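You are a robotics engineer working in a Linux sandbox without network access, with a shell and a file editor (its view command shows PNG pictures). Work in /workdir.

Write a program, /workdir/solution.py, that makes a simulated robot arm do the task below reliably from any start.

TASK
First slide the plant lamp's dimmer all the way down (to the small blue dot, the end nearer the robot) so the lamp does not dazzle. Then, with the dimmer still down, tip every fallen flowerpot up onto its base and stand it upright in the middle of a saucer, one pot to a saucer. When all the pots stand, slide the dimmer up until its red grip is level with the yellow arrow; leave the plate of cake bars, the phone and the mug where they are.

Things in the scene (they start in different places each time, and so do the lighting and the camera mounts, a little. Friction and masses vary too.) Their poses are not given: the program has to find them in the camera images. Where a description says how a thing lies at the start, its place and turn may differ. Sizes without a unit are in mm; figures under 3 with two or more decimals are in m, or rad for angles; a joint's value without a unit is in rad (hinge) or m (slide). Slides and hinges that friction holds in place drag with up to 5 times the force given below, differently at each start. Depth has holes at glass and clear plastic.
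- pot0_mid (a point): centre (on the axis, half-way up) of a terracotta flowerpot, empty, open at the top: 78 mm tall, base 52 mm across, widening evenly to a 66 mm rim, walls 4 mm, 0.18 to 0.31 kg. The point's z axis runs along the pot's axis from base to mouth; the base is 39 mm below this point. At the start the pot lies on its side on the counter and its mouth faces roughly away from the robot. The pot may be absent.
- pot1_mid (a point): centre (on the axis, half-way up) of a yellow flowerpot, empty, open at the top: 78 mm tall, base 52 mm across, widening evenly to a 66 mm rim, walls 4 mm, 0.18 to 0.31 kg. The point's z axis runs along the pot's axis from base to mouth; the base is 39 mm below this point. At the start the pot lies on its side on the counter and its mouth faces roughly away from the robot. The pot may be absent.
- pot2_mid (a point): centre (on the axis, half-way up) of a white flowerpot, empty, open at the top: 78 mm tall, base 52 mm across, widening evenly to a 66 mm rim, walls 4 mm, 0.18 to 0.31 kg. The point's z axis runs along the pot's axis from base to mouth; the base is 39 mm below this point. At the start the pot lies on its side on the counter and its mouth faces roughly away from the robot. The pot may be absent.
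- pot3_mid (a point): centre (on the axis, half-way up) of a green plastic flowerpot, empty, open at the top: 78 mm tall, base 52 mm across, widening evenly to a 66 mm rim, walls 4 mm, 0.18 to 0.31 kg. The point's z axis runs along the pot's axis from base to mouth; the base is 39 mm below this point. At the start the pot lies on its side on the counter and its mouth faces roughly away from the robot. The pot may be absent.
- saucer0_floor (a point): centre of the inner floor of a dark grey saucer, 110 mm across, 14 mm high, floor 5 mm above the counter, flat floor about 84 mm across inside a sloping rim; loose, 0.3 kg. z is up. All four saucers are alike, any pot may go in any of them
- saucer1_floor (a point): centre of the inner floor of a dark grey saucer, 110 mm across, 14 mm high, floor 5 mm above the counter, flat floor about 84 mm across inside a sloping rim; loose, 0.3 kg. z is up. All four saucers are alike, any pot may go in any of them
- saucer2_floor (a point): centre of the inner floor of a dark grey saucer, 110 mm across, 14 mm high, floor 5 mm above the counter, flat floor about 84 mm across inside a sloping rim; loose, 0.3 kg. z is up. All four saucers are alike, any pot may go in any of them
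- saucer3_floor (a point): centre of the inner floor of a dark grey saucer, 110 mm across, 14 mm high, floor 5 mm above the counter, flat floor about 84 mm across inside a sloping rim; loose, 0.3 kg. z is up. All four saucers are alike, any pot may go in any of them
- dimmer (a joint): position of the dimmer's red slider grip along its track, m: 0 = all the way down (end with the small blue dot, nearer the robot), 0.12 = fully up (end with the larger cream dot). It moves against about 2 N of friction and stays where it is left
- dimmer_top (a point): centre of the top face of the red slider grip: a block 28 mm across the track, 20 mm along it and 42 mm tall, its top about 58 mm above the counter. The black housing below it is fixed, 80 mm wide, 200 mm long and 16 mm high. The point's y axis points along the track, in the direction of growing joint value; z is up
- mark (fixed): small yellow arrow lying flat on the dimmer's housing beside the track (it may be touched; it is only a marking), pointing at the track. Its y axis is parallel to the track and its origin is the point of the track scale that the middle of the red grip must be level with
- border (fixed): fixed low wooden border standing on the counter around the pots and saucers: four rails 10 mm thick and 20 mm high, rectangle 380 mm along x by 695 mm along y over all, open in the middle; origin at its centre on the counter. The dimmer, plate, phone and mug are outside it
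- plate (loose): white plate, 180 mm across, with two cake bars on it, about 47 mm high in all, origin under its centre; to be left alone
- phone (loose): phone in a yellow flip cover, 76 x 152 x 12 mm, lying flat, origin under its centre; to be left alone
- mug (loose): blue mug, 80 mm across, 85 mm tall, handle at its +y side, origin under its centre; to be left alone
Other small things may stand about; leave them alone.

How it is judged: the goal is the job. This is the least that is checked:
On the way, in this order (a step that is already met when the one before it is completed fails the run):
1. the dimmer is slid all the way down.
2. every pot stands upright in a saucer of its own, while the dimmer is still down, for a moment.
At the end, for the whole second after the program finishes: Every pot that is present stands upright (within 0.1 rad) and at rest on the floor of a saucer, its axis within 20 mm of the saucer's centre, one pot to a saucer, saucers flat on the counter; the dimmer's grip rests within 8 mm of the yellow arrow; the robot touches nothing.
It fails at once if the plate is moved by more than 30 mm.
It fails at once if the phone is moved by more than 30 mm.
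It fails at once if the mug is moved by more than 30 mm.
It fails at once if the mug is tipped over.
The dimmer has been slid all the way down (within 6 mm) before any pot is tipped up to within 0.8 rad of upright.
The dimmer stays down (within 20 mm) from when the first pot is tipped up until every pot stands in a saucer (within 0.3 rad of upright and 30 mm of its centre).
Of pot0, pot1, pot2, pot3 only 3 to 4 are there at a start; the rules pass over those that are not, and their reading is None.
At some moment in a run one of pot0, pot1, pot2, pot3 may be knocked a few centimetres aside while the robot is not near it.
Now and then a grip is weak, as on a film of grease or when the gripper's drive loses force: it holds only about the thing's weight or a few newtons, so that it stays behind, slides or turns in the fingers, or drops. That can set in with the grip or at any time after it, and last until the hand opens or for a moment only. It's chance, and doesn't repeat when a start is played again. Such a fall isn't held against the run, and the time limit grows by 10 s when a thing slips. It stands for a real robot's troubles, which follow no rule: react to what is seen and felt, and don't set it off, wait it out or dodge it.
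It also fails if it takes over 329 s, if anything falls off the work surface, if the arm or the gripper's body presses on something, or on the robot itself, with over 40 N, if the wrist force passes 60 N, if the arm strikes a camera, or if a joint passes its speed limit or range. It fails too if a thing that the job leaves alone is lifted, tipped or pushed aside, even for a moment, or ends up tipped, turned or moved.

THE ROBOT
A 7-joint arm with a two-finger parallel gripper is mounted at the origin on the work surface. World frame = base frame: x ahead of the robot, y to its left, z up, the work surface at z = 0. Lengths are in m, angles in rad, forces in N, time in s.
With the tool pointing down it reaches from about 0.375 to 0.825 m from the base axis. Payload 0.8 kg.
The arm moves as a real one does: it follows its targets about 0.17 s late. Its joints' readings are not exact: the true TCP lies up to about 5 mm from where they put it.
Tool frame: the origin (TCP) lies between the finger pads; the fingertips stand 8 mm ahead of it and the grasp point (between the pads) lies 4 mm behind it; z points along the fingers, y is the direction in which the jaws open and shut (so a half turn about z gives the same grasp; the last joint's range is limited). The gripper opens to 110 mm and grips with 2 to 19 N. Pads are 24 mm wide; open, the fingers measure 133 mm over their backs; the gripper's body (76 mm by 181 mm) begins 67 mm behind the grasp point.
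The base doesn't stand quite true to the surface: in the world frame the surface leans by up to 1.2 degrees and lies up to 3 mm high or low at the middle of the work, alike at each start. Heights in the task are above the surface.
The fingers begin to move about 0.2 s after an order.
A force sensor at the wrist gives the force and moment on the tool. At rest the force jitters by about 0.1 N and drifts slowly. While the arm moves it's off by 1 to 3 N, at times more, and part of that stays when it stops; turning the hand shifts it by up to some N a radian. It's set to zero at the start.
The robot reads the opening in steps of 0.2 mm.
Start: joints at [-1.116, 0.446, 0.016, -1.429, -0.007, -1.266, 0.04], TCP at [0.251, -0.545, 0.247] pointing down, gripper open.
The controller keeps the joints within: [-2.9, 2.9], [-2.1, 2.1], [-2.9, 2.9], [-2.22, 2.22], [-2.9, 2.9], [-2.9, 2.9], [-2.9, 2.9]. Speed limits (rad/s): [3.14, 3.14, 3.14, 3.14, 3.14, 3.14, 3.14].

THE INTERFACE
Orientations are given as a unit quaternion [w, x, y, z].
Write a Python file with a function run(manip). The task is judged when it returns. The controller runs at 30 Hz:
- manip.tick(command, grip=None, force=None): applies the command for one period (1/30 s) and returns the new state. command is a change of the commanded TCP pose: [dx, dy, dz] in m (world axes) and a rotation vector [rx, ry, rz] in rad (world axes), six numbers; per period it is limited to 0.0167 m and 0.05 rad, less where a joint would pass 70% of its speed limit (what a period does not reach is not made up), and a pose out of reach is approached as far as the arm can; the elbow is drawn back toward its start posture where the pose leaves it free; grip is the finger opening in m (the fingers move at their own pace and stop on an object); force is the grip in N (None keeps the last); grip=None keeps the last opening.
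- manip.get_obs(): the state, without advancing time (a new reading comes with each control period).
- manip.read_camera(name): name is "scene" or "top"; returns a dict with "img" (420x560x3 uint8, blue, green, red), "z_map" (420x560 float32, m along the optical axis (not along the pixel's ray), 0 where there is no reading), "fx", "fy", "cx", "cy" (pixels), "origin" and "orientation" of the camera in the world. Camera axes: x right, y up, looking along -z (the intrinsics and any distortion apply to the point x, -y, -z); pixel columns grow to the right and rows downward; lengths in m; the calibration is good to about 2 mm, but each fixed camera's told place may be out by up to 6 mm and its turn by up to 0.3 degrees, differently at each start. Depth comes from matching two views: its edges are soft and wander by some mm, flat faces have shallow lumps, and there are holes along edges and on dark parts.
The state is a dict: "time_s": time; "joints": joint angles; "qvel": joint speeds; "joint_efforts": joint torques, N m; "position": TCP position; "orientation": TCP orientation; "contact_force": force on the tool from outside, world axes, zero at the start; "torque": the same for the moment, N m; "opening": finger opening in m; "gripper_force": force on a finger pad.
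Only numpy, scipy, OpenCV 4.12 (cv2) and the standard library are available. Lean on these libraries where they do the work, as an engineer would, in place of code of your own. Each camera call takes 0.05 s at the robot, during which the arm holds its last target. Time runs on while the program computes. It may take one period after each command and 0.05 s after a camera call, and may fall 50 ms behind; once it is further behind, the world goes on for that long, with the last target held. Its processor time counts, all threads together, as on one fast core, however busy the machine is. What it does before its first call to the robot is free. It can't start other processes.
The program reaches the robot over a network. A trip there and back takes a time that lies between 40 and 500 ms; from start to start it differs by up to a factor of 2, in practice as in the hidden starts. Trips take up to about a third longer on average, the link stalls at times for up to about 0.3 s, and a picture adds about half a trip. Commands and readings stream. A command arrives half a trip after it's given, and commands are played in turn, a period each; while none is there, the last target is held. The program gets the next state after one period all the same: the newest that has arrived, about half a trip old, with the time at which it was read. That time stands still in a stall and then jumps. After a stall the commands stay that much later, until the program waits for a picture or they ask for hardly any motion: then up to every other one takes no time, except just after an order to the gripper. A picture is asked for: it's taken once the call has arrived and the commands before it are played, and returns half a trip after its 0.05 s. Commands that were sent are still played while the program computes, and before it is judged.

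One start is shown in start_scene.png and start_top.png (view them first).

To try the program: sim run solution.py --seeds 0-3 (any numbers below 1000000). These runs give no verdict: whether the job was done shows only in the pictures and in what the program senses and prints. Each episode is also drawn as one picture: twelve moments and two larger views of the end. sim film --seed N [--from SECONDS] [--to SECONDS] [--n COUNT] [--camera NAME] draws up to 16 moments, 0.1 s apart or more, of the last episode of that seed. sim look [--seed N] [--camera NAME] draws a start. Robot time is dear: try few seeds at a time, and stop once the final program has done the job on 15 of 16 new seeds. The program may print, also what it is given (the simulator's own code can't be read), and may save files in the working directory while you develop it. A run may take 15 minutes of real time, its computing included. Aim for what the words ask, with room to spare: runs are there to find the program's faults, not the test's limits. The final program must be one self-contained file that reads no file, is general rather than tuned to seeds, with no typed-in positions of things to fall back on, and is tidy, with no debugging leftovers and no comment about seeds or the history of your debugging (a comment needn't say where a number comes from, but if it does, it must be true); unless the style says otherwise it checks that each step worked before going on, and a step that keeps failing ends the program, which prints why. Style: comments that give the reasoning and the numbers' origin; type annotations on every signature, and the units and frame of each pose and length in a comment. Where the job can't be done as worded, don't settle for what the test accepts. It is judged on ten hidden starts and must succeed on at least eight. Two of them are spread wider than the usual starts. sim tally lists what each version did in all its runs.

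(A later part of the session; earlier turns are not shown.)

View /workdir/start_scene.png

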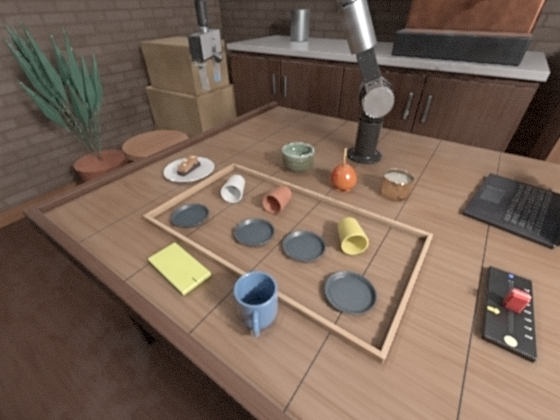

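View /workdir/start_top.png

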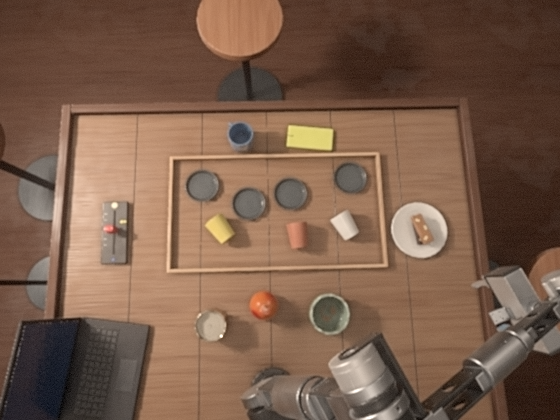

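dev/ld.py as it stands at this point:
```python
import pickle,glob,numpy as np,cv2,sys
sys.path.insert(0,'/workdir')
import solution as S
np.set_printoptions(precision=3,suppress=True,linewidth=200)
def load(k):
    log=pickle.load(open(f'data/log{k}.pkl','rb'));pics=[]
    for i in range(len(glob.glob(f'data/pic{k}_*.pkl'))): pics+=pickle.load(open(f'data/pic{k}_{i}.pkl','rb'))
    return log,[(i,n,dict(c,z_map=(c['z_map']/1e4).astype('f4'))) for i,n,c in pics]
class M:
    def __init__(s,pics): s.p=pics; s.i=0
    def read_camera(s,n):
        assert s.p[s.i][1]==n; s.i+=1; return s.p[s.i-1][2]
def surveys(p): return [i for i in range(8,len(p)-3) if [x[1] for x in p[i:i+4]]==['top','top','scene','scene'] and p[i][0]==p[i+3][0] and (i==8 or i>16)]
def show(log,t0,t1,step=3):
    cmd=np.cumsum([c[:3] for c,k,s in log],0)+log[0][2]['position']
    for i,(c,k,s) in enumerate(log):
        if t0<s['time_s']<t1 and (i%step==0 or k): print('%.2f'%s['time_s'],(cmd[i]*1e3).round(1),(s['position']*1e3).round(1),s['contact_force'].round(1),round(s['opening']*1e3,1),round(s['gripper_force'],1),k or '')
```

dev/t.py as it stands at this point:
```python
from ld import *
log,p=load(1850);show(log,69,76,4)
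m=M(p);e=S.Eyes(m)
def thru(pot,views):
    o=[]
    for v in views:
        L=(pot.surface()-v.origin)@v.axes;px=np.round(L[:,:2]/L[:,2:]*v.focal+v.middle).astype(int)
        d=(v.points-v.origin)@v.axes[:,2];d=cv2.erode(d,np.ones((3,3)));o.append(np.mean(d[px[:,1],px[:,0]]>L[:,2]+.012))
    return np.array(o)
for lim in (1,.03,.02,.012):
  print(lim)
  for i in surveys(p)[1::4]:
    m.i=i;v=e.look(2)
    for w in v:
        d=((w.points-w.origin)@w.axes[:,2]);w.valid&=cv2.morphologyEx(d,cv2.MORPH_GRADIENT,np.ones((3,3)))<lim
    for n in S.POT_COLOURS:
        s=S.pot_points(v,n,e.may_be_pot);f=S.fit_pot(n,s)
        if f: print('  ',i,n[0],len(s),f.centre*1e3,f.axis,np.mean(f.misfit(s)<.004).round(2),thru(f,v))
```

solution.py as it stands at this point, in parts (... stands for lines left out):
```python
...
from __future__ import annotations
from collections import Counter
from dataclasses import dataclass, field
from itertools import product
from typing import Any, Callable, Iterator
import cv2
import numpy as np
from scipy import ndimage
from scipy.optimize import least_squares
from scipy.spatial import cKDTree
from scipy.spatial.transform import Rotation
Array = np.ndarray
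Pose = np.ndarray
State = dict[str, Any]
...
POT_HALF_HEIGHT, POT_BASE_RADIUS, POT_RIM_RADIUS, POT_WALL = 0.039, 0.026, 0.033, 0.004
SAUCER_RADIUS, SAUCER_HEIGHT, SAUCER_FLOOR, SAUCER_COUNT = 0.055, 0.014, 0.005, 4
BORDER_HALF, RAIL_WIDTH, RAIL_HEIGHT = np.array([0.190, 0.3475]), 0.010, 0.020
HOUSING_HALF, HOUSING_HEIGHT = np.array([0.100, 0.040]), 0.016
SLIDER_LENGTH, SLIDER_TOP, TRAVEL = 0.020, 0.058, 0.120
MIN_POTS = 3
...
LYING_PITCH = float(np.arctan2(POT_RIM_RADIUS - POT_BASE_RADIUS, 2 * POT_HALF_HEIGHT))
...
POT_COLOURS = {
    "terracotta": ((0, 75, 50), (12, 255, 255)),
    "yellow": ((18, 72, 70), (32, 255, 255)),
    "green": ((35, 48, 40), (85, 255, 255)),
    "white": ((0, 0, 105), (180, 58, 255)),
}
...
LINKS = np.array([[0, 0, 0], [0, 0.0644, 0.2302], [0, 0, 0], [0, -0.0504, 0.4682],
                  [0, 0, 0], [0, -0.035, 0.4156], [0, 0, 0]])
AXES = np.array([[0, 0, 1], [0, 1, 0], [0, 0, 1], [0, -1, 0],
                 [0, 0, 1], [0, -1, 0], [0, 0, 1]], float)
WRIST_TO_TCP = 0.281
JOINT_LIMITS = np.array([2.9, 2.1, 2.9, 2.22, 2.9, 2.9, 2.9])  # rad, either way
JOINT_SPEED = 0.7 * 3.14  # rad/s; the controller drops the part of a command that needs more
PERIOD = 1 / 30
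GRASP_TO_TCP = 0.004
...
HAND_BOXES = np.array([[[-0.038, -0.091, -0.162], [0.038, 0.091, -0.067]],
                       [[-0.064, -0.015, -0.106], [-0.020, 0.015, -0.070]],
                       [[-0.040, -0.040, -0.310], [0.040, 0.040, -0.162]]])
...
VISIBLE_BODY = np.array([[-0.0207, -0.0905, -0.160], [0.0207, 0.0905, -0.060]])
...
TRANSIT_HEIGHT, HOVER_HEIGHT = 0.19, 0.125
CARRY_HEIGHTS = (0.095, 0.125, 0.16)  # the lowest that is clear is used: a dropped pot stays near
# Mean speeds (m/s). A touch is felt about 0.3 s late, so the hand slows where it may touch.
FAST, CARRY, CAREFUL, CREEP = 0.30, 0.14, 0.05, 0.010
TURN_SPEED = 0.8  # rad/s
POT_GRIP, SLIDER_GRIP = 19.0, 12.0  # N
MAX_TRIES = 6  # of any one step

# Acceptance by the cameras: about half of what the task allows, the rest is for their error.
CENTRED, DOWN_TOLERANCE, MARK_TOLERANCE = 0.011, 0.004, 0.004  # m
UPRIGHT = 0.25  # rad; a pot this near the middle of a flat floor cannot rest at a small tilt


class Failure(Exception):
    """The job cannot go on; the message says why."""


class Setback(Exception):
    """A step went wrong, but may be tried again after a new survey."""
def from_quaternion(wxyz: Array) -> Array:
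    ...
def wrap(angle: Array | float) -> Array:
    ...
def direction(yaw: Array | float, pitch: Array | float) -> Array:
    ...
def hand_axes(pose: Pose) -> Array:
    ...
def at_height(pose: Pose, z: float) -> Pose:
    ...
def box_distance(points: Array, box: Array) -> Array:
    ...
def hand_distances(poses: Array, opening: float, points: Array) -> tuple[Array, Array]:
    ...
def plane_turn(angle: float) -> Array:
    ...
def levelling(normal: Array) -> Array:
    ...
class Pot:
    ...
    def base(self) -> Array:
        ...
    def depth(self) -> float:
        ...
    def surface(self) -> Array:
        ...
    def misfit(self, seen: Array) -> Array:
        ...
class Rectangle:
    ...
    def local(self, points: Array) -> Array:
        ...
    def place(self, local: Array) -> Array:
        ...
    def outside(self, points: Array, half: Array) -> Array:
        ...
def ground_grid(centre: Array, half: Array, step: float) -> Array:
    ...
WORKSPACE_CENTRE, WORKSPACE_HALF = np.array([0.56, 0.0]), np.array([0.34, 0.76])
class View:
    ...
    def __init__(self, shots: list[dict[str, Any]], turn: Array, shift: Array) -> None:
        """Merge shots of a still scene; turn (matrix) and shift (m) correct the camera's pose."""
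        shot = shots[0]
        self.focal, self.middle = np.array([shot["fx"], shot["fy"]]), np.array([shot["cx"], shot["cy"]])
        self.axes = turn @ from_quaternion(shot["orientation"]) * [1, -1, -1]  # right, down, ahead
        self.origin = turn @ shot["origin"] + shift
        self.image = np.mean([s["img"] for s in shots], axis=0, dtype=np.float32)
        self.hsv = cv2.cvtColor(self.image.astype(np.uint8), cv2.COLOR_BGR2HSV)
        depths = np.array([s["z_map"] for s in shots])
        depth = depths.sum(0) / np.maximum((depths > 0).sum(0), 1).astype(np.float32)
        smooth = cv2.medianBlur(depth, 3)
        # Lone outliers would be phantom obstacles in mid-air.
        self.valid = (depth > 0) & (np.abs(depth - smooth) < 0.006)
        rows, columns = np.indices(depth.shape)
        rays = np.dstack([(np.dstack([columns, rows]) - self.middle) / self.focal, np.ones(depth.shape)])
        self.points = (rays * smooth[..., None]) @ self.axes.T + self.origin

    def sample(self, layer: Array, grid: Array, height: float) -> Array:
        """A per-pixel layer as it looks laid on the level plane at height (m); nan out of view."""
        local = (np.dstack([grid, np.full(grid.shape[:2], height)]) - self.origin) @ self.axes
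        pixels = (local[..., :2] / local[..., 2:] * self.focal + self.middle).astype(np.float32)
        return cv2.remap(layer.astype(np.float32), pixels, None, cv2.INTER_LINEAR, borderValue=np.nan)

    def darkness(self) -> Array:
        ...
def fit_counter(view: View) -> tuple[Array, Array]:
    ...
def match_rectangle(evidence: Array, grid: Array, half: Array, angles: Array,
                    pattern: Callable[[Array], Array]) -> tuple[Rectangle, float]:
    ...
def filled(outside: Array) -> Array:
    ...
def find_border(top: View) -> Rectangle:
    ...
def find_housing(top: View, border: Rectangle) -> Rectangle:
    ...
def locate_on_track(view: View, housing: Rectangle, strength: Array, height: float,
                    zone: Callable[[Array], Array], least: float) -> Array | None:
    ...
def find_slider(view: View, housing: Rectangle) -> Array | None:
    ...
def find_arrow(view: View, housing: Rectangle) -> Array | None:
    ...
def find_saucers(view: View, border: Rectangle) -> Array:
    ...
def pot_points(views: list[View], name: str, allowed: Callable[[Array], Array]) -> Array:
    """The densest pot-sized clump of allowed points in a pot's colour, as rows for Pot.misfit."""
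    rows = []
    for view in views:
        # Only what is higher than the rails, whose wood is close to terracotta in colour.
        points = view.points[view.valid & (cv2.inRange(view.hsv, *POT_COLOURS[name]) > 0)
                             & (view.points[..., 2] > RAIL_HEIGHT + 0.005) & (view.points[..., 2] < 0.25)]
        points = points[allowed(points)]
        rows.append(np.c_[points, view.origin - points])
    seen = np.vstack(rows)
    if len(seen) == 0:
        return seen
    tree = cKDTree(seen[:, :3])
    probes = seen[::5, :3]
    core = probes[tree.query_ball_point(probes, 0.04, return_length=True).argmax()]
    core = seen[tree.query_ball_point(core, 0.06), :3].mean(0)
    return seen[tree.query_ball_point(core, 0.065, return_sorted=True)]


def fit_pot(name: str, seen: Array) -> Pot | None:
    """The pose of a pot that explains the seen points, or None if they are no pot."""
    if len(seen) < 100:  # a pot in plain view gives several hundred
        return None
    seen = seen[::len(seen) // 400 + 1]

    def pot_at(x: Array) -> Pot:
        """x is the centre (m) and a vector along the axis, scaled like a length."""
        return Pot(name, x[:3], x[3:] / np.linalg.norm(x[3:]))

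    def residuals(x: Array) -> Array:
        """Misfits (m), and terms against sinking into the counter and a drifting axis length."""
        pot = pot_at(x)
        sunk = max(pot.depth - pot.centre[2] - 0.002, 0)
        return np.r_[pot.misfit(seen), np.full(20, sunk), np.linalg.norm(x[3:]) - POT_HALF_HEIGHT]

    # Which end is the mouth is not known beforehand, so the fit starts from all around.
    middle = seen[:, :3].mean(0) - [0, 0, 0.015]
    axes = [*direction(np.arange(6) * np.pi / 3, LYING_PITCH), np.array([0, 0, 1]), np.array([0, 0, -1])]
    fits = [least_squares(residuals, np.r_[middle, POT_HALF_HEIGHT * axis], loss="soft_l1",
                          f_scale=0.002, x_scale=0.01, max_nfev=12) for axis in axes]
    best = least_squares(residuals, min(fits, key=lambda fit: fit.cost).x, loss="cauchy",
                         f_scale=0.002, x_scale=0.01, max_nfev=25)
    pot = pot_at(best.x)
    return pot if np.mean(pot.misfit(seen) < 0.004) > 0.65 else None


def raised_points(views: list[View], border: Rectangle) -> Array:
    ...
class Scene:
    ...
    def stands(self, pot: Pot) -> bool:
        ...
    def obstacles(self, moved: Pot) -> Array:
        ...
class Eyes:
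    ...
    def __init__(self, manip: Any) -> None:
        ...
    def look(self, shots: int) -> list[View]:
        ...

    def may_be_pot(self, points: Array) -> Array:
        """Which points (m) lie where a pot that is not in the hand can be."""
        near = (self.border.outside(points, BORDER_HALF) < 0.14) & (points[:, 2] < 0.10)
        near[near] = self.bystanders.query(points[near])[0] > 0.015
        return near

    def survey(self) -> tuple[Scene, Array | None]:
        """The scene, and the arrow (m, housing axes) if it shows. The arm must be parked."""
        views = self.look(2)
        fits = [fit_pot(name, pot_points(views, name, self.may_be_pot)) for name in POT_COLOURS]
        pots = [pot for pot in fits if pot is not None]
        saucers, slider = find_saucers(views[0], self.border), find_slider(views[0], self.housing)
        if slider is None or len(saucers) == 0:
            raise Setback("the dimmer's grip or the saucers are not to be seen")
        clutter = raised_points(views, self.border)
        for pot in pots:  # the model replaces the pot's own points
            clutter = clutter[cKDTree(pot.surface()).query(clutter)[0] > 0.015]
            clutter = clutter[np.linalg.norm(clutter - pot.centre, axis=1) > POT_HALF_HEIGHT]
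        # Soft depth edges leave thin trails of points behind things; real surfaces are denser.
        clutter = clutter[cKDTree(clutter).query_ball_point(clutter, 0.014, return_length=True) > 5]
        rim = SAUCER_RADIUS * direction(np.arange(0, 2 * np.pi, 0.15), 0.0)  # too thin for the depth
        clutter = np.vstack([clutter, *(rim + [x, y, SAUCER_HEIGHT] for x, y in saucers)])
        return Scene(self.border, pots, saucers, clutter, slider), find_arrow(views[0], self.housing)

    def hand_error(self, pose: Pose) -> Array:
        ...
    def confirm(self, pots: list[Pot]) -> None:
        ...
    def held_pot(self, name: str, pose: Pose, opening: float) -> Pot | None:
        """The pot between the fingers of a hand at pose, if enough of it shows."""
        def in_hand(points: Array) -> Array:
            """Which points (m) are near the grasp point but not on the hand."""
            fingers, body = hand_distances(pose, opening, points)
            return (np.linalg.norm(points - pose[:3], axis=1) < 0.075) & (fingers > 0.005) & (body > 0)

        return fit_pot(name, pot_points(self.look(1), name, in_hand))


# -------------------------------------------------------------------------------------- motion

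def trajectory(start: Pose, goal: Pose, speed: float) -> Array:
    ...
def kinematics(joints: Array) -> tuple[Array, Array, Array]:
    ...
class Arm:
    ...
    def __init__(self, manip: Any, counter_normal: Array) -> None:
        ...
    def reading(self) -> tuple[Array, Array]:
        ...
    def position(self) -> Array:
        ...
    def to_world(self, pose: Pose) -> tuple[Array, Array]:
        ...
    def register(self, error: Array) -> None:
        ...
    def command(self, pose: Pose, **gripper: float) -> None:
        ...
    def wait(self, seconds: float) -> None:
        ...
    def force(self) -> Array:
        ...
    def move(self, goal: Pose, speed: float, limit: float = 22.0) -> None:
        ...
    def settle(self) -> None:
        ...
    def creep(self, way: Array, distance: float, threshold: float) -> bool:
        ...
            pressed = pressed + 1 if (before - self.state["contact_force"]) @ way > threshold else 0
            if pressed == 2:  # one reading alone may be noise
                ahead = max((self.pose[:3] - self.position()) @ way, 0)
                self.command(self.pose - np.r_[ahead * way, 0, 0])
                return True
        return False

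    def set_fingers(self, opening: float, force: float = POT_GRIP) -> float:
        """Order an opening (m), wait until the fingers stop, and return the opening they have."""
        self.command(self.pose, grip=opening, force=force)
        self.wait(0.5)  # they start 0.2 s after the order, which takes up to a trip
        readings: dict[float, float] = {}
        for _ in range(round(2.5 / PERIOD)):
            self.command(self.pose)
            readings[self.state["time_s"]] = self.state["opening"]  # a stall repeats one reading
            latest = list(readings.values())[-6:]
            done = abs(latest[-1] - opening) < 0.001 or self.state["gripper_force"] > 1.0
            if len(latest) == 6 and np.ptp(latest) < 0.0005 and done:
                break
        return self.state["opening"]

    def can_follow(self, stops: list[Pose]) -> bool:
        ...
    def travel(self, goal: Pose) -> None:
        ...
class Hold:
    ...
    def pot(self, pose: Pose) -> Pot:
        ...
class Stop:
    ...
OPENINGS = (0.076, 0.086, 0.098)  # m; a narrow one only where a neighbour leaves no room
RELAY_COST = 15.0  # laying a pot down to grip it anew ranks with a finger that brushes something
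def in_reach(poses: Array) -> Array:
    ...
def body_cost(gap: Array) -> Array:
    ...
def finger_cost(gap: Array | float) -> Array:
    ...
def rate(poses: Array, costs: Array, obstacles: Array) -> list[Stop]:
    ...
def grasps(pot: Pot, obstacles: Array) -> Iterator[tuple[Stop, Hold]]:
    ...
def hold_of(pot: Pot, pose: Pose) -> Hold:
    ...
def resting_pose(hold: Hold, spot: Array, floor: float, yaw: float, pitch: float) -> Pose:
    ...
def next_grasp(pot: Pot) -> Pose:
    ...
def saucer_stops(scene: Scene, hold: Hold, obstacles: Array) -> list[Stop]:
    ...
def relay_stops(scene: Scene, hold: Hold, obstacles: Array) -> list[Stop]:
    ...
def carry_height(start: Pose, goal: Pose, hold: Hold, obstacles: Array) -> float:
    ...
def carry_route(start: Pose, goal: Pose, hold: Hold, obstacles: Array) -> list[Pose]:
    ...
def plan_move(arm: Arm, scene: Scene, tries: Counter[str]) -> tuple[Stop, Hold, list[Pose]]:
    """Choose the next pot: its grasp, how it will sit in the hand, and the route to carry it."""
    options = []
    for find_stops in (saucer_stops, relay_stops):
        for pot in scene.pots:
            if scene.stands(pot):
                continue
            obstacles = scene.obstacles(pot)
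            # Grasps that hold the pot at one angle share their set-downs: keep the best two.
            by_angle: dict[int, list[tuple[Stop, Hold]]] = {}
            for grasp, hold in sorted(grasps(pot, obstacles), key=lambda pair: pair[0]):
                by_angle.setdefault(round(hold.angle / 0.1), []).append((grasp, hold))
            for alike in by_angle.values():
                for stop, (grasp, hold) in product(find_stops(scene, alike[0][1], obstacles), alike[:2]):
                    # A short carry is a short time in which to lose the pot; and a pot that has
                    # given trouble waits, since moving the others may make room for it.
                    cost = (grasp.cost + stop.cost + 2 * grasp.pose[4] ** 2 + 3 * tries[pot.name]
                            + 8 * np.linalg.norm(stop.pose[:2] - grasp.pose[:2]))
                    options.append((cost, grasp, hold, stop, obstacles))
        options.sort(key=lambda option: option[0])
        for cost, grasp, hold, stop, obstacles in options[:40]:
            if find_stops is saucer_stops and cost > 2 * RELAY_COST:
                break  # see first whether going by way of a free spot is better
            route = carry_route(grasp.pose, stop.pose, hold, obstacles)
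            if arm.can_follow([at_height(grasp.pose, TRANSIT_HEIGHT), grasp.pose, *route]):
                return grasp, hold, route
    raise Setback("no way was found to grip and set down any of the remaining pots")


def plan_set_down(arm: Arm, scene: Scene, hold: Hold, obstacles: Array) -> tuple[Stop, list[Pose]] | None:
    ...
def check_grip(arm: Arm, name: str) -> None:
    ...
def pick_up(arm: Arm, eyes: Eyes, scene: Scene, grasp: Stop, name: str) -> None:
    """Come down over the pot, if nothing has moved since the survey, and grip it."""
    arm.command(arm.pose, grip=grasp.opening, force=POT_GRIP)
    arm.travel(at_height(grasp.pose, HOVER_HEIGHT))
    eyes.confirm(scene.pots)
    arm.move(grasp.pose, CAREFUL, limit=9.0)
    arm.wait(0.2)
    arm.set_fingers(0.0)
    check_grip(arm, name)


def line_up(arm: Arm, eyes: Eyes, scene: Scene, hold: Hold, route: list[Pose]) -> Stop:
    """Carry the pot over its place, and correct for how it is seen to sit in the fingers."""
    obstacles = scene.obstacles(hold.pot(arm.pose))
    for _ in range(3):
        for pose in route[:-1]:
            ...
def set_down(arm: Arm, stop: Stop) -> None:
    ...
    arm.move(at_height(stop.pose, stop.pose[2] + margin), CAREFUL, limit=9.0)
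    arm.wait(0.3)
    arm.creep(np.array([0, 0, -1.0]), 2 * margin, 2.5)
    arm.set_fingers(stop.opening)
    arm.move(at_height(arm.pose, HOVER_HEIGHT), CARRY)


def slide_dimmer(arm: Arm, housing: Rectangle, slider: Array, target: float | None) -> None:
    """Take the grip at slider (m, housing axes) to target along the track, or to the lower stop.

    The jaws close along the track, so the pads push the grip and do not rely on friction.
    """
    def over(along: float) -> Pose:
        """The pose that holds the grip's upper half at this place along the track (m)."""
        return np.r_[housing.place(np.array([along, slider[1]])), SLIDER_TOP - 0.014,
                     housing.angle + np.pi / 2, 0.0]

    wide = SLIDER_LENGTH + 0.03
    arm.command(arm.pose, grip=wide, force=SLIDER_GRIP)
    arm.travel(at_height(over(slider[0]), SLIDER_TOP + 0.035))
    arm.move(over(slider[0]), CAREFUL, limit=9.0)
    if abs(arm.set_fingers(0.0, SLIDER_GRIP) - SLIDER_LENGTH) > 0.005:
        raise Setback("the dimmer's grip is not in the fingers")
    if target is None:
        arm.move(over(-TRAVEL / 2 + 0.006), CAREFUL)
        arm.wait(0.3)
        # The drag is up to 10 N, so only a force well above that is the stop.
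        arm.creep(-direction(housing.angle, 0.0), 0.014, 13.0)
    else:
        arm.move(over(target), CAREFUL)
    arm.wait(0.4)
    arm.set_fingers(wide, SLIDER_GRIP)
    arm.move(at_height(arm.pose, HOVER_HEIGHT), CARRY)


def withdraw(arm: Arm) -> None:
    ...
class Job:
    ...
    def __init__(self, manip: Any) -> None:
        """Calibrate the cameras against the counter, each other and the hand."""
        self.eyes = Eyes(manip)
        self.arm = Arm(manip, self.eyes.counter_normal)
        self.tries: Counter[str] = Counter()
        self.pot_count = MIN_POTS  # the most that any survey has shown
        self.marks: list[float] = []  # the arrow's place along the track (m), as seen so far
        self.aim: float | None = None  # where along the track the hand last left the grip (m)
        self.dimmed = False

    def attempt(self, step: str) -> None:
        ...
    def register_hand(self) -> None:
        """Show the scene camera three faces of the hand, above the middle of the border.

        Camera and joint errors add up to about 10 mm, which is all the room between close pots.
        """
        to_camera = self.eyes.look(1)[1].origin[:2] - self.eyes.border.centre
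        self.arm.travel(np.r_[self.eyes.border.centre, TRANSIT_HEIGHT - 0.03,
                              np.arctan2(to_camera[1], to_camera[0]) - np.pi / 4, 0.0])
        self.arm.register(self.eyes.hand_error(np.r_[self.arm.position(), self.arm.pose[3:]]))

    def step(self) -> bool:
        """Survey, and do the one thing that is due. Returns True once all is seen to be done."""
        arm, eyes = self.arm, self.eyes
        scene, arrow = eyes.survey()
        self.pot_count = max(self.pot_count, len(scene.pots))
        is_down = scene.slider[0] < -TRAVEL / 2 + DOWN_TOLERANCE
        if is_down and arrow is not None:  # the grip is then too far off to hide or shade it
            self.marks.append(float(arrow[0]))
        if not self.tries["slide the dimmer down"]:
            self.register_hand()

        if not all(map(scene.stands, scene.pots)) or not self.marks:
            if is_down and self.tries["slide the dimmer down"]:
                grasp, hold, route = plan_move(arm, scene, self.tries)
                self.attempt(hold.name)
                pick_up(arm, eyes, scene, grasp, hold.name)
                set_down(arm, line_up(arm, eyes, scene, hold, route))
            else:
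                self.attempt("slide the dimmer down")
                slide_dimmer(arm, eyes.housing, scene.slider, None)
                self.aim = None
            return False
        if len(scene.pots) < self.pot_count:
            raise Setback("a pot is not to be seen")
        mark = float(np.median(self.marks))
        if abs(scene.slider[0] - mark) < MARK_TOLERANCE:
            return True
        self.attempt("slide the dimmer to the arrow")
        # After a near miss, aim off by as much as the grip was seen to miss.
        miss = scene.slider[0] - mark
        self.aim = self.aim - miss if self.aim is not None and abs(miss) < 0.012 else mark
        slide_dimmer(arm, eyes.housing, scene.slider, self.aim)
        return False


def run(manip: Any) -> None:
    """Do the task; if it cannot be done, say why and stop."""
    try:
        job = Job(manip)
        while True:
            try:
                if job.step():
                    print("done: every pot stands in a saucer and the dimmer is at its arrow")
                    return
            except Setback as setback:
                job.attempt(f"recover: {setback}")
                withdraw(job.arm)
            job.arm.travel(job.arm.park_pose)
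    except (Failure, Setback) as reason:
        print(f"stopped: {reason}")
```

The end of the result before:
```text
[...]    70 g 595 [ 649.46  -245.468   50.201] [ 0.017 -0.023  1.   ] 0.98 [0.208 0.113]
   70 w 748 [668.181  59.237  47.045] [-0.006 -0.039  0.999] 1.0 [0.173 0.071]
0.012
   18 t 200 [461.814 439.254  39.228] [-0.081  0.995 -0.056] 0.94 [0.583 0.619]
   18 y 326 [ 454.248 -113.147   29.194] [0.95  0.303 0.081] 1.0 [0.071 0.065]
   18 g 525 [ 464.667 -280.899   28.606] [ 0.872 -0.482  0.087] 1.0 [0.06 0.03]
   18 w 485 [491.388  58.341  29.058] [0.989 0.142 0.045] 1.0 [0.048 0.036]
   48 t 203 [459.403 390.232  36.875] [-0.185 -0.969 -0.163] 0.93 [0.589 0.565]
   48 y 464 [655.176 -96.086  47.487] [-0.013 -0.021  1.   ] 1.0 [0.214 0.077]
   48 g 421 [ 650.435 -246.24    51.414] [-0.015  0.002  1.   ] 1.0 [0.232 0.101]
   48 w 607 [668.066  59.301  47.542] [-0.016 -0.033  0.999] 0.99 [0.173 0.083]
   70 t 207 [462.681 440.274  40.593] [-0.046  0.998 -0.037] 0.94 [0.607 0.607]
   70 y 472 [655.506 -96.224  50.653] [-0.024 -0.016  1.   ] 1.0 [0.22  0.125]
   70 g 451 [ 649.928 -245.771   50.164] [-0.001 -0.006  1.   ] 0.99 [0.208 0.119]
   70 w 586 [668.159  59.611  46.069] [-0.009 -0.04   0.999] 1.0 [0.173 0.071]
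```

```bash
cd /workdir; python3 - <<'E'
s=open('solution.py').read()
def rep(a,b):
    global s
    assert s.count(a)==1,a
    s=s.replace(a,b)
rep('''        rows, columns = np.indices(depth.shape)
''','''        # The nearest reading around each pixel, and the pixels that are not on a soft edge (m).
        self.nearest = cv2.erode(smooth, None)
        self.firm = self.valid & (cv2.dilate(smooth, None) - self.nearest < 0.03)
        rows, columns = np.indices(depth.shape)
''')
rep('''    def sample(self, layer''','''    def project(self, points: Array) -> tuple[Array, Array]:
        """Pixel (column, row) and depth (m) of points."""
        local = (points - self.origin) @ self.axes
        return (local[..., :2] / local[..., 2:] * self.focal + self.middle).astype(np.float32), local[..., 2]

    def sees_through(self, points: Array) -> float:
        """The share of these points (m) that the camera sees well beyond, so that nothing is there."""
        pixels, depth = self.project(points[None])
        return float(np.mean(cv2.remap(self.nearest, pixels, None, cv2.INTER_NEAREST) > depth + 0.012))

    def sample(self, layer''')
rep('''        local = (np.dstack([grid, np.full(grid.shape[:2], height)]) - self.origin) @ self.axes
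        pixels = (local[..., :2] / local[..., 2:] * self.focal + self.middle).astype(np.float32)
''','''        pixels, _ = self.project(np.dstack([grid, np.full(grid.shape[:2], height)]))
''')
rep("view.points[view.valid & (cv2.inRange","view.points[view.firm & (cv2.inRange")
rep('''def fit_pot(name: str, seen: Array) -> Pot | None:
    """The pose of a pot that explains the seen points, or None if they are no pot."""
''','''def find_pot(views: list[View], name: str, allowed: Callable[[Array], Array]) -> Pot | None:
    """The pot of this colour among the allowed points, or None if they hold no pot."""
    seen = pot_points(views, name, allowed)
''')
rep('''    return pot if np.mean(pot.misfit(seen) < 0.004) > 0.65 else None
''','''    on_pot = pot.misfit(seen) < 0.004
    # A smaller thing can fit a part of the pot, but the cameras then look through the rest of it.
    if on_pot.mean() < 0.7 or np.mean([view.sees_through(pot.surface()) for view in views]) > 0.35:
        return None
    # The gentle taper hardly fixes the place along the axis; the two ends do, if both show.
    ends = np.percentile((seen[on_pot, :3] - pot.centre) @ pot.axis, [1, 99])
    if np.ptp(ends) > 1.6 * POT_HALF_HEIGHT:
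        pot.centre = pot.centre + ends.mean() * pot.axis
    return pot
''')
rep("fit_pot(name, pot_points(views, name, self.may_be_pot))","find_pot(views, name, self.may_be_pot)")
rep("fit_pot(name, pot_points(self.look(1), name, in_hand))","find_pot(self.look(1), name, in_hand)")
rep('''        near[near] = self.bystanders''','''        near &= self.housing.outside(points, HOUSING_HALF) > 0  # the red grip is close to terracotta
        near[near] = self.bystanders''')
rep('''        saucers, slider = find_saucers(views[0], self.border), find_slider(views[0], self.housing)
''','''        saucers, slider = find_saucers(views[0], self.border), self.on_track(views, find_slider)
''')
rep("clutter, slider), find_arrow(views[0], self.housing)","clutter, slider), self.on_track(views, find_arrow)")
rep('''    def survey(self)''','''    def on_track(self, views: list[View], find: Callable[[View, Rectangle], Array | None]) -> Array | None:
        """A part of the dimmer (m, housing axes), averaged over the cameras that show it."""
        finds = [place for view in views if (place := find(view, self.housing)) is not None]
        return np.mean(finds, axis=0) if finds else None

    def survey(self)''')
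rep('''    def set_fingers(''','''    def drag(self, goal: Pose, threshold: float, unloaded: Array) -> bool:
        """Pull a held thing along a line to goal, or until it resists with threshold (N).

        unloaded is the wrist force (N) from before it was gripped. Returns whether it resisted.
        The arm gives about 1 mm per N, so the aim has to be led on past the goal.
        """
        way = goal[:3] - self.position()
        way[2] = 0
        way /= np.linalg.norm(way)
        self.move(goal, CAREFUL, limit=threshold + 10)
        resisted = False
        for _ in range(10):
            self.wait(0.4)
            resisted = (unloaded - self.force()) @ way > threshold
            missing = (goal[:3] - self.position()) @ way
            if resisted or missing < 0.001:
                break
            self.move(self.pose + np.r_[min(missing, 0.005) * way, 0, 0], CAREFUL)
        # Take the lead back, or the hand would spring forward as it lets go.
        self.move(self.pose - np.r_[((self.pose[:3] - self.position()) @ way) * way, 0, 0], CAREFUL, limit=35.0)
        return bool(resisted)

    def set_fingers(''')
rep('''    if abs(arm.set_fingers(0.0, SLIDER_GRIP) - SLIDER_LENGTH) > 0.005:
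        raise Setback("the dimmer's grip is not in the fingers")
    if target is None:
        arm.move(over(-TRAVEL / 2 + 0.006), CAREFUL)
        arm.wait(0.3)
        # The drag is up to 10 N, so only a force well above that is the stop.
        arm.creep(-direction(housing.angle, 0.0), 0.014, 13.0)
    else:
        arm.move(over(target), CAREFUL)
    arm.wait(0.4)
    arm.set_fingers(wide, SLIDER_GRIP)
    arm.move(at_height(arm.pose, HOVER_HEIGHT), CARRY)
''','''    arm.wait(0.2)
    unloaded = arm.force()
    if abs(arm.set_fingers(0.0, SLIDER_GRIP) - SLIDER_LENGTH) > 0.005:
        raise Setback("the dimmer's grip is not in the fingers")
    # The slide drags with up to 10 N, so only a force well above that is its stop.
    stopped = arm.drag(over(target), 14.0, unloaded)
    arm.set_fingers(wide, SLIDER_GRIP)
    arm.move(at_height(arm.pose, HOVER_HEIGHT), CARRY)
    return stopped
''')
rep('''target: float | None) -> None:
    """Take the grip at slider (m, housing axes) to target along the track, or to the lower stop.

    The jaws close along the track, so the pads push the grip and do not rely on friction.
''','''target: float) -> bool:
    """Take the grip from slider (m, housing axes) to target (m along the track).

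    Returns whether a stop was felt on the way. The jaws close along the track, which centres
    the grip in the hand in the one direction that counts.
''')
i=s.index("    def step(self)"); j=s.index("def run(manip")
s=s[:i]+'''    def move_pot(self, scene: Scene) -> None:
        """Take one more pot to a saucer, or to a spot where it can be gripped for that."""
        grasp, hold, route = plan_move(self.arm, scene, self.tries)
        self.attempt(f"move the {hold.name} pot")
        pick_up(self.arm, self.eyes, scene, grasp, hold.name)
        set_down(self.arm, line_up(self.arm, self.eyes, scene, hold, route))

    def dim(self, scene: Scene) -> None:
        """Slide the dimmer down, aiming 10 mm beyond the end so as to feel the stop."""
        self.attempt("slide the dimmer down")
        self.aim = None
        self.felt_stop = slide_dimmer(self.arm, self.eyes.housing, scene.slider, -TRAVEL / 2 - 0.010)

    def brighten(self, scene: Scene, mark: float) -> None:
        """Slide the dimmer to mark (m along the track); after a near miss, aim off by that miss."""
        self.attempt("slide the dimmer to the arrow")
        miss = scene.slider[0] - mark
        self.aim = self.aim - miss if self.aim is not None and abs(miss) < 0.012 else mark
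        slide_dimmer(self.arm, self.eyes.housing, scene.slider, self.aim)

    def step(self) -> bool:
        """Survey, and do the one thing that is due. Returns True once all is seen to be done."""
        scene, arrow = self.eyes.survey()
        if not self.registered:
            self.register_hand()
        self.pot_count = max(self.pot_count, len(scene.pots))
        is_down = self.felt_stop and scene.slider[0] < -TRAVEL / 2 + DOWN_TOLERANCE
        if is_down and arrow is not None:  # the grip is then too far off to hide or shade it
            self.marks.append(float(arrow[0]))
        all_stand = all(map(scene.stands, scene.pots))

        if not is_down and not (all_stand and self.marks):
            self.dim(scene)
        elif not all_stand:
            self.move_pot(scene)
        elif len(scene.pots) < self.pot_count:
            raise Setback("a pot is not to be seen")
        elif not self.marks:
            raise Setback("the arrow is not to be seen")
        elif abs(scene.slider[0] - np.median(self.marks)) > MARK_TOLERANCE:
            self.brighten(scene, float(np.median(self.marks)))
        else:
            return True
        return False


'''+s[j:]
rep("        self.dimmed = False\n","        self.felt_stop = False  # whether the dimmer's last way down ended against its stop\n        self.registered = False\n")
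rep("self.arm.pose[3:]]))\n","self.arm.pose[3:]]))\n        self.registered = True\n")
rep('''3 * tries[pot.name]''','''3 * tries[f"move the {pot.name} pot"]''')
rep('''# Acceptance by the cameras: about half of what the task allows, the rest is for their error.
CENTRED, DOWN_TOLERANCE, MARK_TOLERANCE = 0.011, 0.004, 0.004  # m
UPRIGHT = 0.25  # rad; a pot this near the middle of a flat floor cannot rest at a small tilt
''','''# Acceptance by the cameras: about half of what the task allows, the rest is for their error.
CENTRED, MARK_TOLERANCE = 0.011, 0.004  # m
DOWN_TOLERANCE = 0.005  # m; this only confirms a stop that has been felt
UPRIGHT = 0.25  # rad; on the flat middle of a saucer a pot cannot rest at a small tilt
''')
open('solution.py','w').write(s)
E
cat > dev/t.py <<'E'
from ld import *
for k in (1850,420):
  log,p=load(k);m=M(p);e=S.Eyes(m)
  for i in surveys(p)[:6]:
    m.i=i;sc,a=e.survey();print(i,sc.slider*1e3,a*1e3,[(f.name[0],(f.centre*1e3).round(1)) for f in sc.pots])
E
python3 dev/t.py; sim run dev/dbg.py --seeds 2-3
```

```text
8 [43.783 -0.459] [ 37.817 -28.536] [('y', array([ 449.9, -115. ,   28. ])), ('g', array([ 460.8, -279.1,   28.3])), ('w', array([487.4,  58.9,  29.2]))]
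18 [-58.535  -1.307] [ 37.869 -27.105] [('y', array([ 449.6, -114.3,   28.3])), ('g', array([ 461. , -278.8,   28. ])), ('w', array([487.3,  58. ,  29.1]))]
24 [-58.555  -1.29 ] [ 37.847 -27.133] [('y', array([ 449.1, -114.4,   28.6])), ('g', array([ 431.3, -243.4,   28.3])), ('w', array([487.9,  59.2,  28.8]))]
32 [-58.637  -1.351] [ 37.853 -27.027] [('y', array([ 449. , -114.3,   28.6])), ('g', array([ 431.2, -243.3,   28.7])), ('w', array([668.6,  58.6,  48.7]))]
40 [-58.672  -1.332] [ 37.814 -27.122] [('y', array([654.5, -96. ,  48.6])), ('g', array([ 430.3, -243.1,   28. ])), ('w', array([668.5,  58.6,  47.6]))]
48 [-58.561  -1.281] [ 37.893 -27.072] [('y', array([654.8, -95.7,  48.7])), ('g', array([ 650. , -245.8,   51.6])), ('w', array([668.5,  58.7,  48.5]))]
8 [12.496 -1.622] [ 18.046 -29.459] [('t', array([455.4, -69.6,  26.6])), ('y', array([502.5,  61.4,  28.6])), ('g', array([444.1, 209.7,  28.9])), ('w', array([ 480.5, -188.4,   27.2]))]
18 [-54.928  -2.259] [ 17.584 -28.138] [('t', array([454.3, -69.2,  27.3])), ('y', array([502.4,  61.6,  28.4])), ('g', array([444.7, 210.1,  28.7])), ('w', array([ 480.4, -188.7,   27.5]))]
22 [-54.836  -2.382] [ 17.742 -27.98 ] [('t', array([455.2, -69.7,  27.1])), ('y', array([502.3,  62. ,  28.8])), ('g', array([425.1, 262.4,  28.3])), ('w', array([ 481. , -188.9,   27.5]))]
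26 [-54.866  -2.449] [ 17.671 -27.973] [('t', array([454.7, -68.9,  26.8])), ('y', array([502.6,  61.5,  28.4])), ('g', array([424.5, 262.6,  28.4])), ('w', array([ 480.5, -189.4,   27.8]))]
30 [-54.984  -2.437] [ 17.745 -28.195] [('t', array([455.2, -69.4,  26.9])), ('y', array([502.6,  62.2,  28.5])), ('g', array([425.3, 262.5,  27.9])), ('w', array([ 480.6, -188.8,   28. ]))]
34 [-55.477  -2.494] [ 17.528 -28.073] [('t', array([454.4, -69.6,  26.8])), ('y', array([502.4,  61.6,  28.5])), ('g', array([425.2, 262.2,  27.8])), ('w', array([ 480.4, -188.1,   27.4]))]
seed 2: ran (135.02 s, 4.92 s of it while the program computed)
  peaks (forces smoothed over 0.04 s; joint_speed as a share of its limit): {'wrist_N': 20.28, 'joint_speed': 0.46}
  printed:
        survey (array([43.706, -0.544]), array([ 37.827, -28.689]), [('y', array([ 0.449, -0.114,  0.028]), array([0.943, 0.327, 0.063]), 206.6), ('g', array([ 0.461, -0.279,  0.028]), array([ 0.873, -0.482,  0.071]), 190.0), ('w', array([0.487, 0.059, 0.029]), array([0.99 , 0.135, 0.042]), 179.8)], 4)
        hand_error [ 3.254 -4.788  0.614]
      8.7 s: slide the dimmer down
        survey (array([-58.557,  -1.32 ]), array([ 37.781, -27.103]), [('y', array([ 0.449, -0.114,  0.029]), array([0.948, 0.313, 0.066]), 206.7), ('g', array([ 0.461, -0.279,  0.029]), array([ 0.871, -0.488,  0.055]), 189.8), ('w', array([0.487, 0.058, 0.029]), array([0.99 , 0.138, 0.04 ]), 181.2)], 4)
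        plan_move (Stop(cost=0.0, pose=array([ 0.487,  0.058,  0.029,  0.138, -0.838]), opening=0.098), array([0.669, 0.059, 0.095, 0.088, 0.693]))
     31.2 s: move the white pot
        held_pot (array([ 6.062, -0.055, -5.894]), array([-0.039, -0.002,  0.999]), 0.0603)
        plan_set_down Stop(cost=4.930712044152335, pose=array([0.667, 0.059, 0.036, 0.088, 0.653]), opening=0.098)
        creep (True, array([0.668, 0.059, 0.037]), array([-1.934,  0.865,  3.22 ]), 0.060258)
        survey (array([-58.576,  -1.265]), array([ 37.889, -27.106]), [('y', array([ 0.449, -0.114,  0.029]), array([0.958, 0.275, 0.076]), 206.7), ('g', array([ 0.461, -0.279,  0.028]), array([ 0.868, -0.493,  0.06 ]), 189.9), ('w', 1.1, 0.037)], 4)
        plan_move (Stop(cost=0.0, pose=array([ 0.461, -0.279,  0.028, -0.517, -0.838]), opening=0.098), array([ 0.648, -0.244,  0.095, -0.36 ,  0.673]))
     57.6 s: move the green pot
     61.4 s: recover: the green pot has moved since the survey
        survey (array([-58.597,  -1.284]), array([ 37.777, -27.086]), [('y', array([ 0.449, -0.115,  0.029]), array([0.942, 0.328, 0.07 ]), 206.9), ('g', array([ 0.431, -0.243,  0.028]), array([ 0.81 , -0.584,  0.049]), 216.2), ('w', 1.3, 0.022)], 4)
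        plan_move (Stop(cost=0.0, pose=array([ 0.449, -0.115,  0.029,  0.335, -0.716]), opening=0.098), array([ 0.655, -0.096,  0.095, -0.145,  0.785]))
     66.0 s: move the yellow pot
        held_pot (array([ 4.25 , -2.348, -4.03 ]), array([ 0.012, -0.106,  0.994]), 0.0611)
        plan_set_down Stop(cost=3.506565732774563, pose=array([ 0.655, -0.098,  0.038, -0.145,  0.812]), opening=0.098)
        creep (True, array([ 0.656, -0.098,  0.042]), array([0.67, 0.3 , 2.77]), 0.061087999999999996)
        survey (array([-58.574,  -1.296]), array([ 37.785, -27.087]), [('y', 1.3, 0.049), ('g', array([ 0.431, -0.243,  0.028]), array([ 0.806, -0.588,  0.06 ]), 216.6), ('w', 1.3, 0.036)], 4)
        plan_move (Stop(cost=0.0, pose=array([ 0.431, -0.243,  0.028, -0.63 , -0.838]), opening=0.098), array([ 0.648, -0.244,  0.095, -0.21 ,  0.673]))
     90.3 s: move the green pot
        held_pot (array([ 0.068,  0.229, -5.182]), array([-0.013, -0.001,  1.   ]), 0.0608)
        plan_set_down Stop(cost=2.729700156926536, pose=array([ 0.651, -0.244,  0.04 , -0.21 ,  0.661]), opening=0.098)
        creep (True, array([ 0.651, -0.245,  0.04 ]), array([-1.199,  1.029,  1.824]), 0.060756)
        survey (array([-58.707,  -1.368]), array([ 37.86 , -27.135]), [('y', 1.6, 0.044), ('g', 2.6, 0.02), ('w', 1.5, 0.029)], 4)
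    109.9 s: slide the dimmer to the arrow
        survey (array([40.572, -0.605]), array([ 37.947, -28.812]), [('y', 1.2, 0.053), ('g', 2.8, 0.023), ('w', 1.5, 0.029)], 4)
    done: every pot stands in a saucer and the dimmer is at its arrow
    log 1850
seed 3: ran (177.42 s, 7.63 s of it while the program computed)
  peaks (forces smoothed over 0.04 s; joint_speed as a share of its limit): {'wrist_N': 21.59, 'joint_speed': 0.5}
  printed:
        survey (array([12.409, -1.647]), array([ 17.859, -29.576]), [('t', array([ 0.455, -0.07 ,  0.028]), array([ 0.976, -0.204,  0.077]), 194.3), ('y', array([0.502, 0.062, 0.029]), array([0.995, 0.054, 0.081]), 138.9), ('g', array([0.445, 0.21 , 0.028]), array([ 0.884, -0.464,  0.059]), 195.7), ('w', array([ 0.481, -0.187,  0.028]), array([0.935, 0.341, 0.101]), 142.2)], 4)
        hand_error [ 0.804 -8.243 -1.281]
      7.5 s: slide the dimmer down
        survey (array([-59.199,  -2.272]), array([ 17.42 , -28.153]), [('t', array([ 0.454, -0.069,  0.027]), array([ 0.965, -0.249,  0.084]), 195.4), ('y', array([0.502, 0.062, 0.028]), array([0.996, 0.071, 0.056]), 139.5), ('g', array([0.444, 0.21 , 0.028]), array([ 0.879, -0.473,  0.06 ]), 196.2), ('w', array([ 0.481, -0.188,  0.028]), array([0.924, 0.377, 0.071]), 142.0)], 4)
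        plan_move (Stop(cost=0.0, pose=array([ 0.502,  0.062,  0.028,  0.071, -0.716]), opening=0.098), array([0.64 , 0.039, 0.095, 0.061, 0.799]))
     30.3 s: move the yellow pot
     37.6 s: recover: the green pot has moved since the survey
        survey (array([-59.174,  -1.992]), array([ 17.604, -28.063]), [('t', array([ 0.455, -0.07 ,  0.027]), array([ 0.97 , -0.23 ,  0.075]), 194.6), ('y', array([0.503, 0.062, 0.029]), array([0.994, 0.052, 0.093]), 138.9), ('g', array([0.425, 0.262, 0.028]), array([ 0.78 , -0.622,  0.07 ]), 217.1), ('w', array([ 0.481, -0.189,  0.028]), array([0.915, 0.396, 0.072]), 141.3)], 4)
        plan_move (Stop(cost=0.0, pose=array([ 0.503,  0.062,  0.029,  0.052, -0.716]), opening=0.098), array([0.64 , 0.039, 0.095, 0.061, 0.762]))
     44.9 s: move the yellow pot
        held_pot (array([ 5.16 , -0.5  , -3.751]), array([ 0.032, -0.052,  0.998]), 0.0611)
        plan_set_down Stop(cost=4.557334184969938, pose=array([0.639, 0.038, 0.038, 0.061, 0.79 ]), opening=0.098)
        creep (True, array([0.64 , 0.039, 0.04 ]), array([-1.652,  0.204,  2.898]), 0.061087999999999996)
        survey (array([-59.165,  -1.751]), array([ 17.686, -28.07 ]), [('t', array([ 0.455, -0.069,  0.027]), array([ 0.974, -0.211,  0.081]), 194.7), ('y', 2.8, 0.031), ('g', array([0.426, 0.262, 0.028]), array([ 0.775, -0.627,  0.077]), 216.9), ('w', array([ 0.48 , -0.189,  0.028]), array([0.928, 0.367, 0.069]), 142.0)], 4)
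        plan_move (Stop(cost=3.1234487660419292, pose=array([ 0.48 , -0.189,  0.028,  0.377, -0.593]), opening=0.098), array([ 0.589, -0.28 ,  0.095, -0.445,  0.909]))
     72.5 s: move the white pot
        held_pot (array([ 3.77 ,  0.682, -2.142]), array([0.026, 0.054, 0.998]), 0.0609)
        plan_set_down Stop(cost=3.045799787362523, pose=array([ 0.588, -0.28 ,  0.04 , -0.445,  0.909]), opening=0.098)
        creep (True, array([ 0.588, -0.279,  0.039]), array([-0.934,  0.974,  2.382]), 0.060922)
        survey (array([-59.159,  -2.048]), array([ 17.607, -28.123]), [('t', array([ 0.456, -0.069,  0.027]), array([ 0.967, -0.237,  0.087]), 193.7), ('y', 2.9, 0.018), ('g', array([0.425, 0.262, 0.028]), array([ 0.784, -0.617,  0.073]), 217.2), ('w', 2.9, 0.025)], 4)
        plan_move (Stop(cost=0.0, pose=array([ 0.456, -0.069,  0.027, -0.241, -0.716]), opening=0.098), array([ 0.64 , -0.131,  0.095, -0.201,  0.768]))
     97.3 s: move the terracotta pot
        held_pot (array([ 2.842,  0.103, -3.506]), array([0.021, 0.013, 1.   ]), 0.0613)
        plan_set_down Stop(cost=3.083465085601259, pose=array([ 0.64 , -0.13 ,  0.04 , -0.201,  0.786]), opening=0.098)
        creep (True, array([ 0.641, -0.131,  0.041]), array([-2.264,  1.34 ,  6.585]), 0.061253999999999996)
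        survey (array([-59.294,  -2.053]), array([ 17.589, -28.11 ]), [('t', 3.5, 0.052), ('y', 2.3, 0.032), ('g', array([0.425, 0.262, 0.029]), array([ 0.774, -0.628,  0.081]), 217.4), ('w', 2.8, 0.062)], 4)
        plan_move (Stop(cost=8.816335184538671, pose=array([ 0.425,  0.262,  0.036, -0.681, -0.593]), opening=0.086), array([0.633, 0.224, 0.095, 0.34 , 0.896]))
    123.2 s: move the green pot
        held_pot (array([5.062, 0.688, 6.119]), array([0.008, 0.006, 1.   ]), 0.0608)
        plan_set_down Stop(cost=1.7077059031743624, pose=array([0.632, 0.224, 0.044, 0.34 , 0.905]), opening=0.098)
        creep (True, array([0.632, 0.224, 0.045]), array([-1.901,  0.049,  2.982]), 0.060756)
        survey (array([-59.197,  -2.128]), array([ 17.492, -28.067]), [('t', 3.2, 0.049), ('y', 2.3, 0.026), ('g', 3.2, 0.027), ('w', 3.1, 0.035)], 4)
    148.7 s: slide the dimmer to the arrow
        survey (array([17.697, -1.446]), array([ 17.718, -29.56 ]), [('t', 3.2, 0.036), ('y', 2.5, 0.033), ('g', 3.2, 0.018), ('w', 2.9, 0.05)], 4)
    done: every pot stands in a saucer and the dimmer is at its arrow
    log 420
seed 2 drawn, picture: /workdir/pics/film_12_2.png
seed 3 drawn, picture: /workdir/pics/film_12_3.png
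2 run
```

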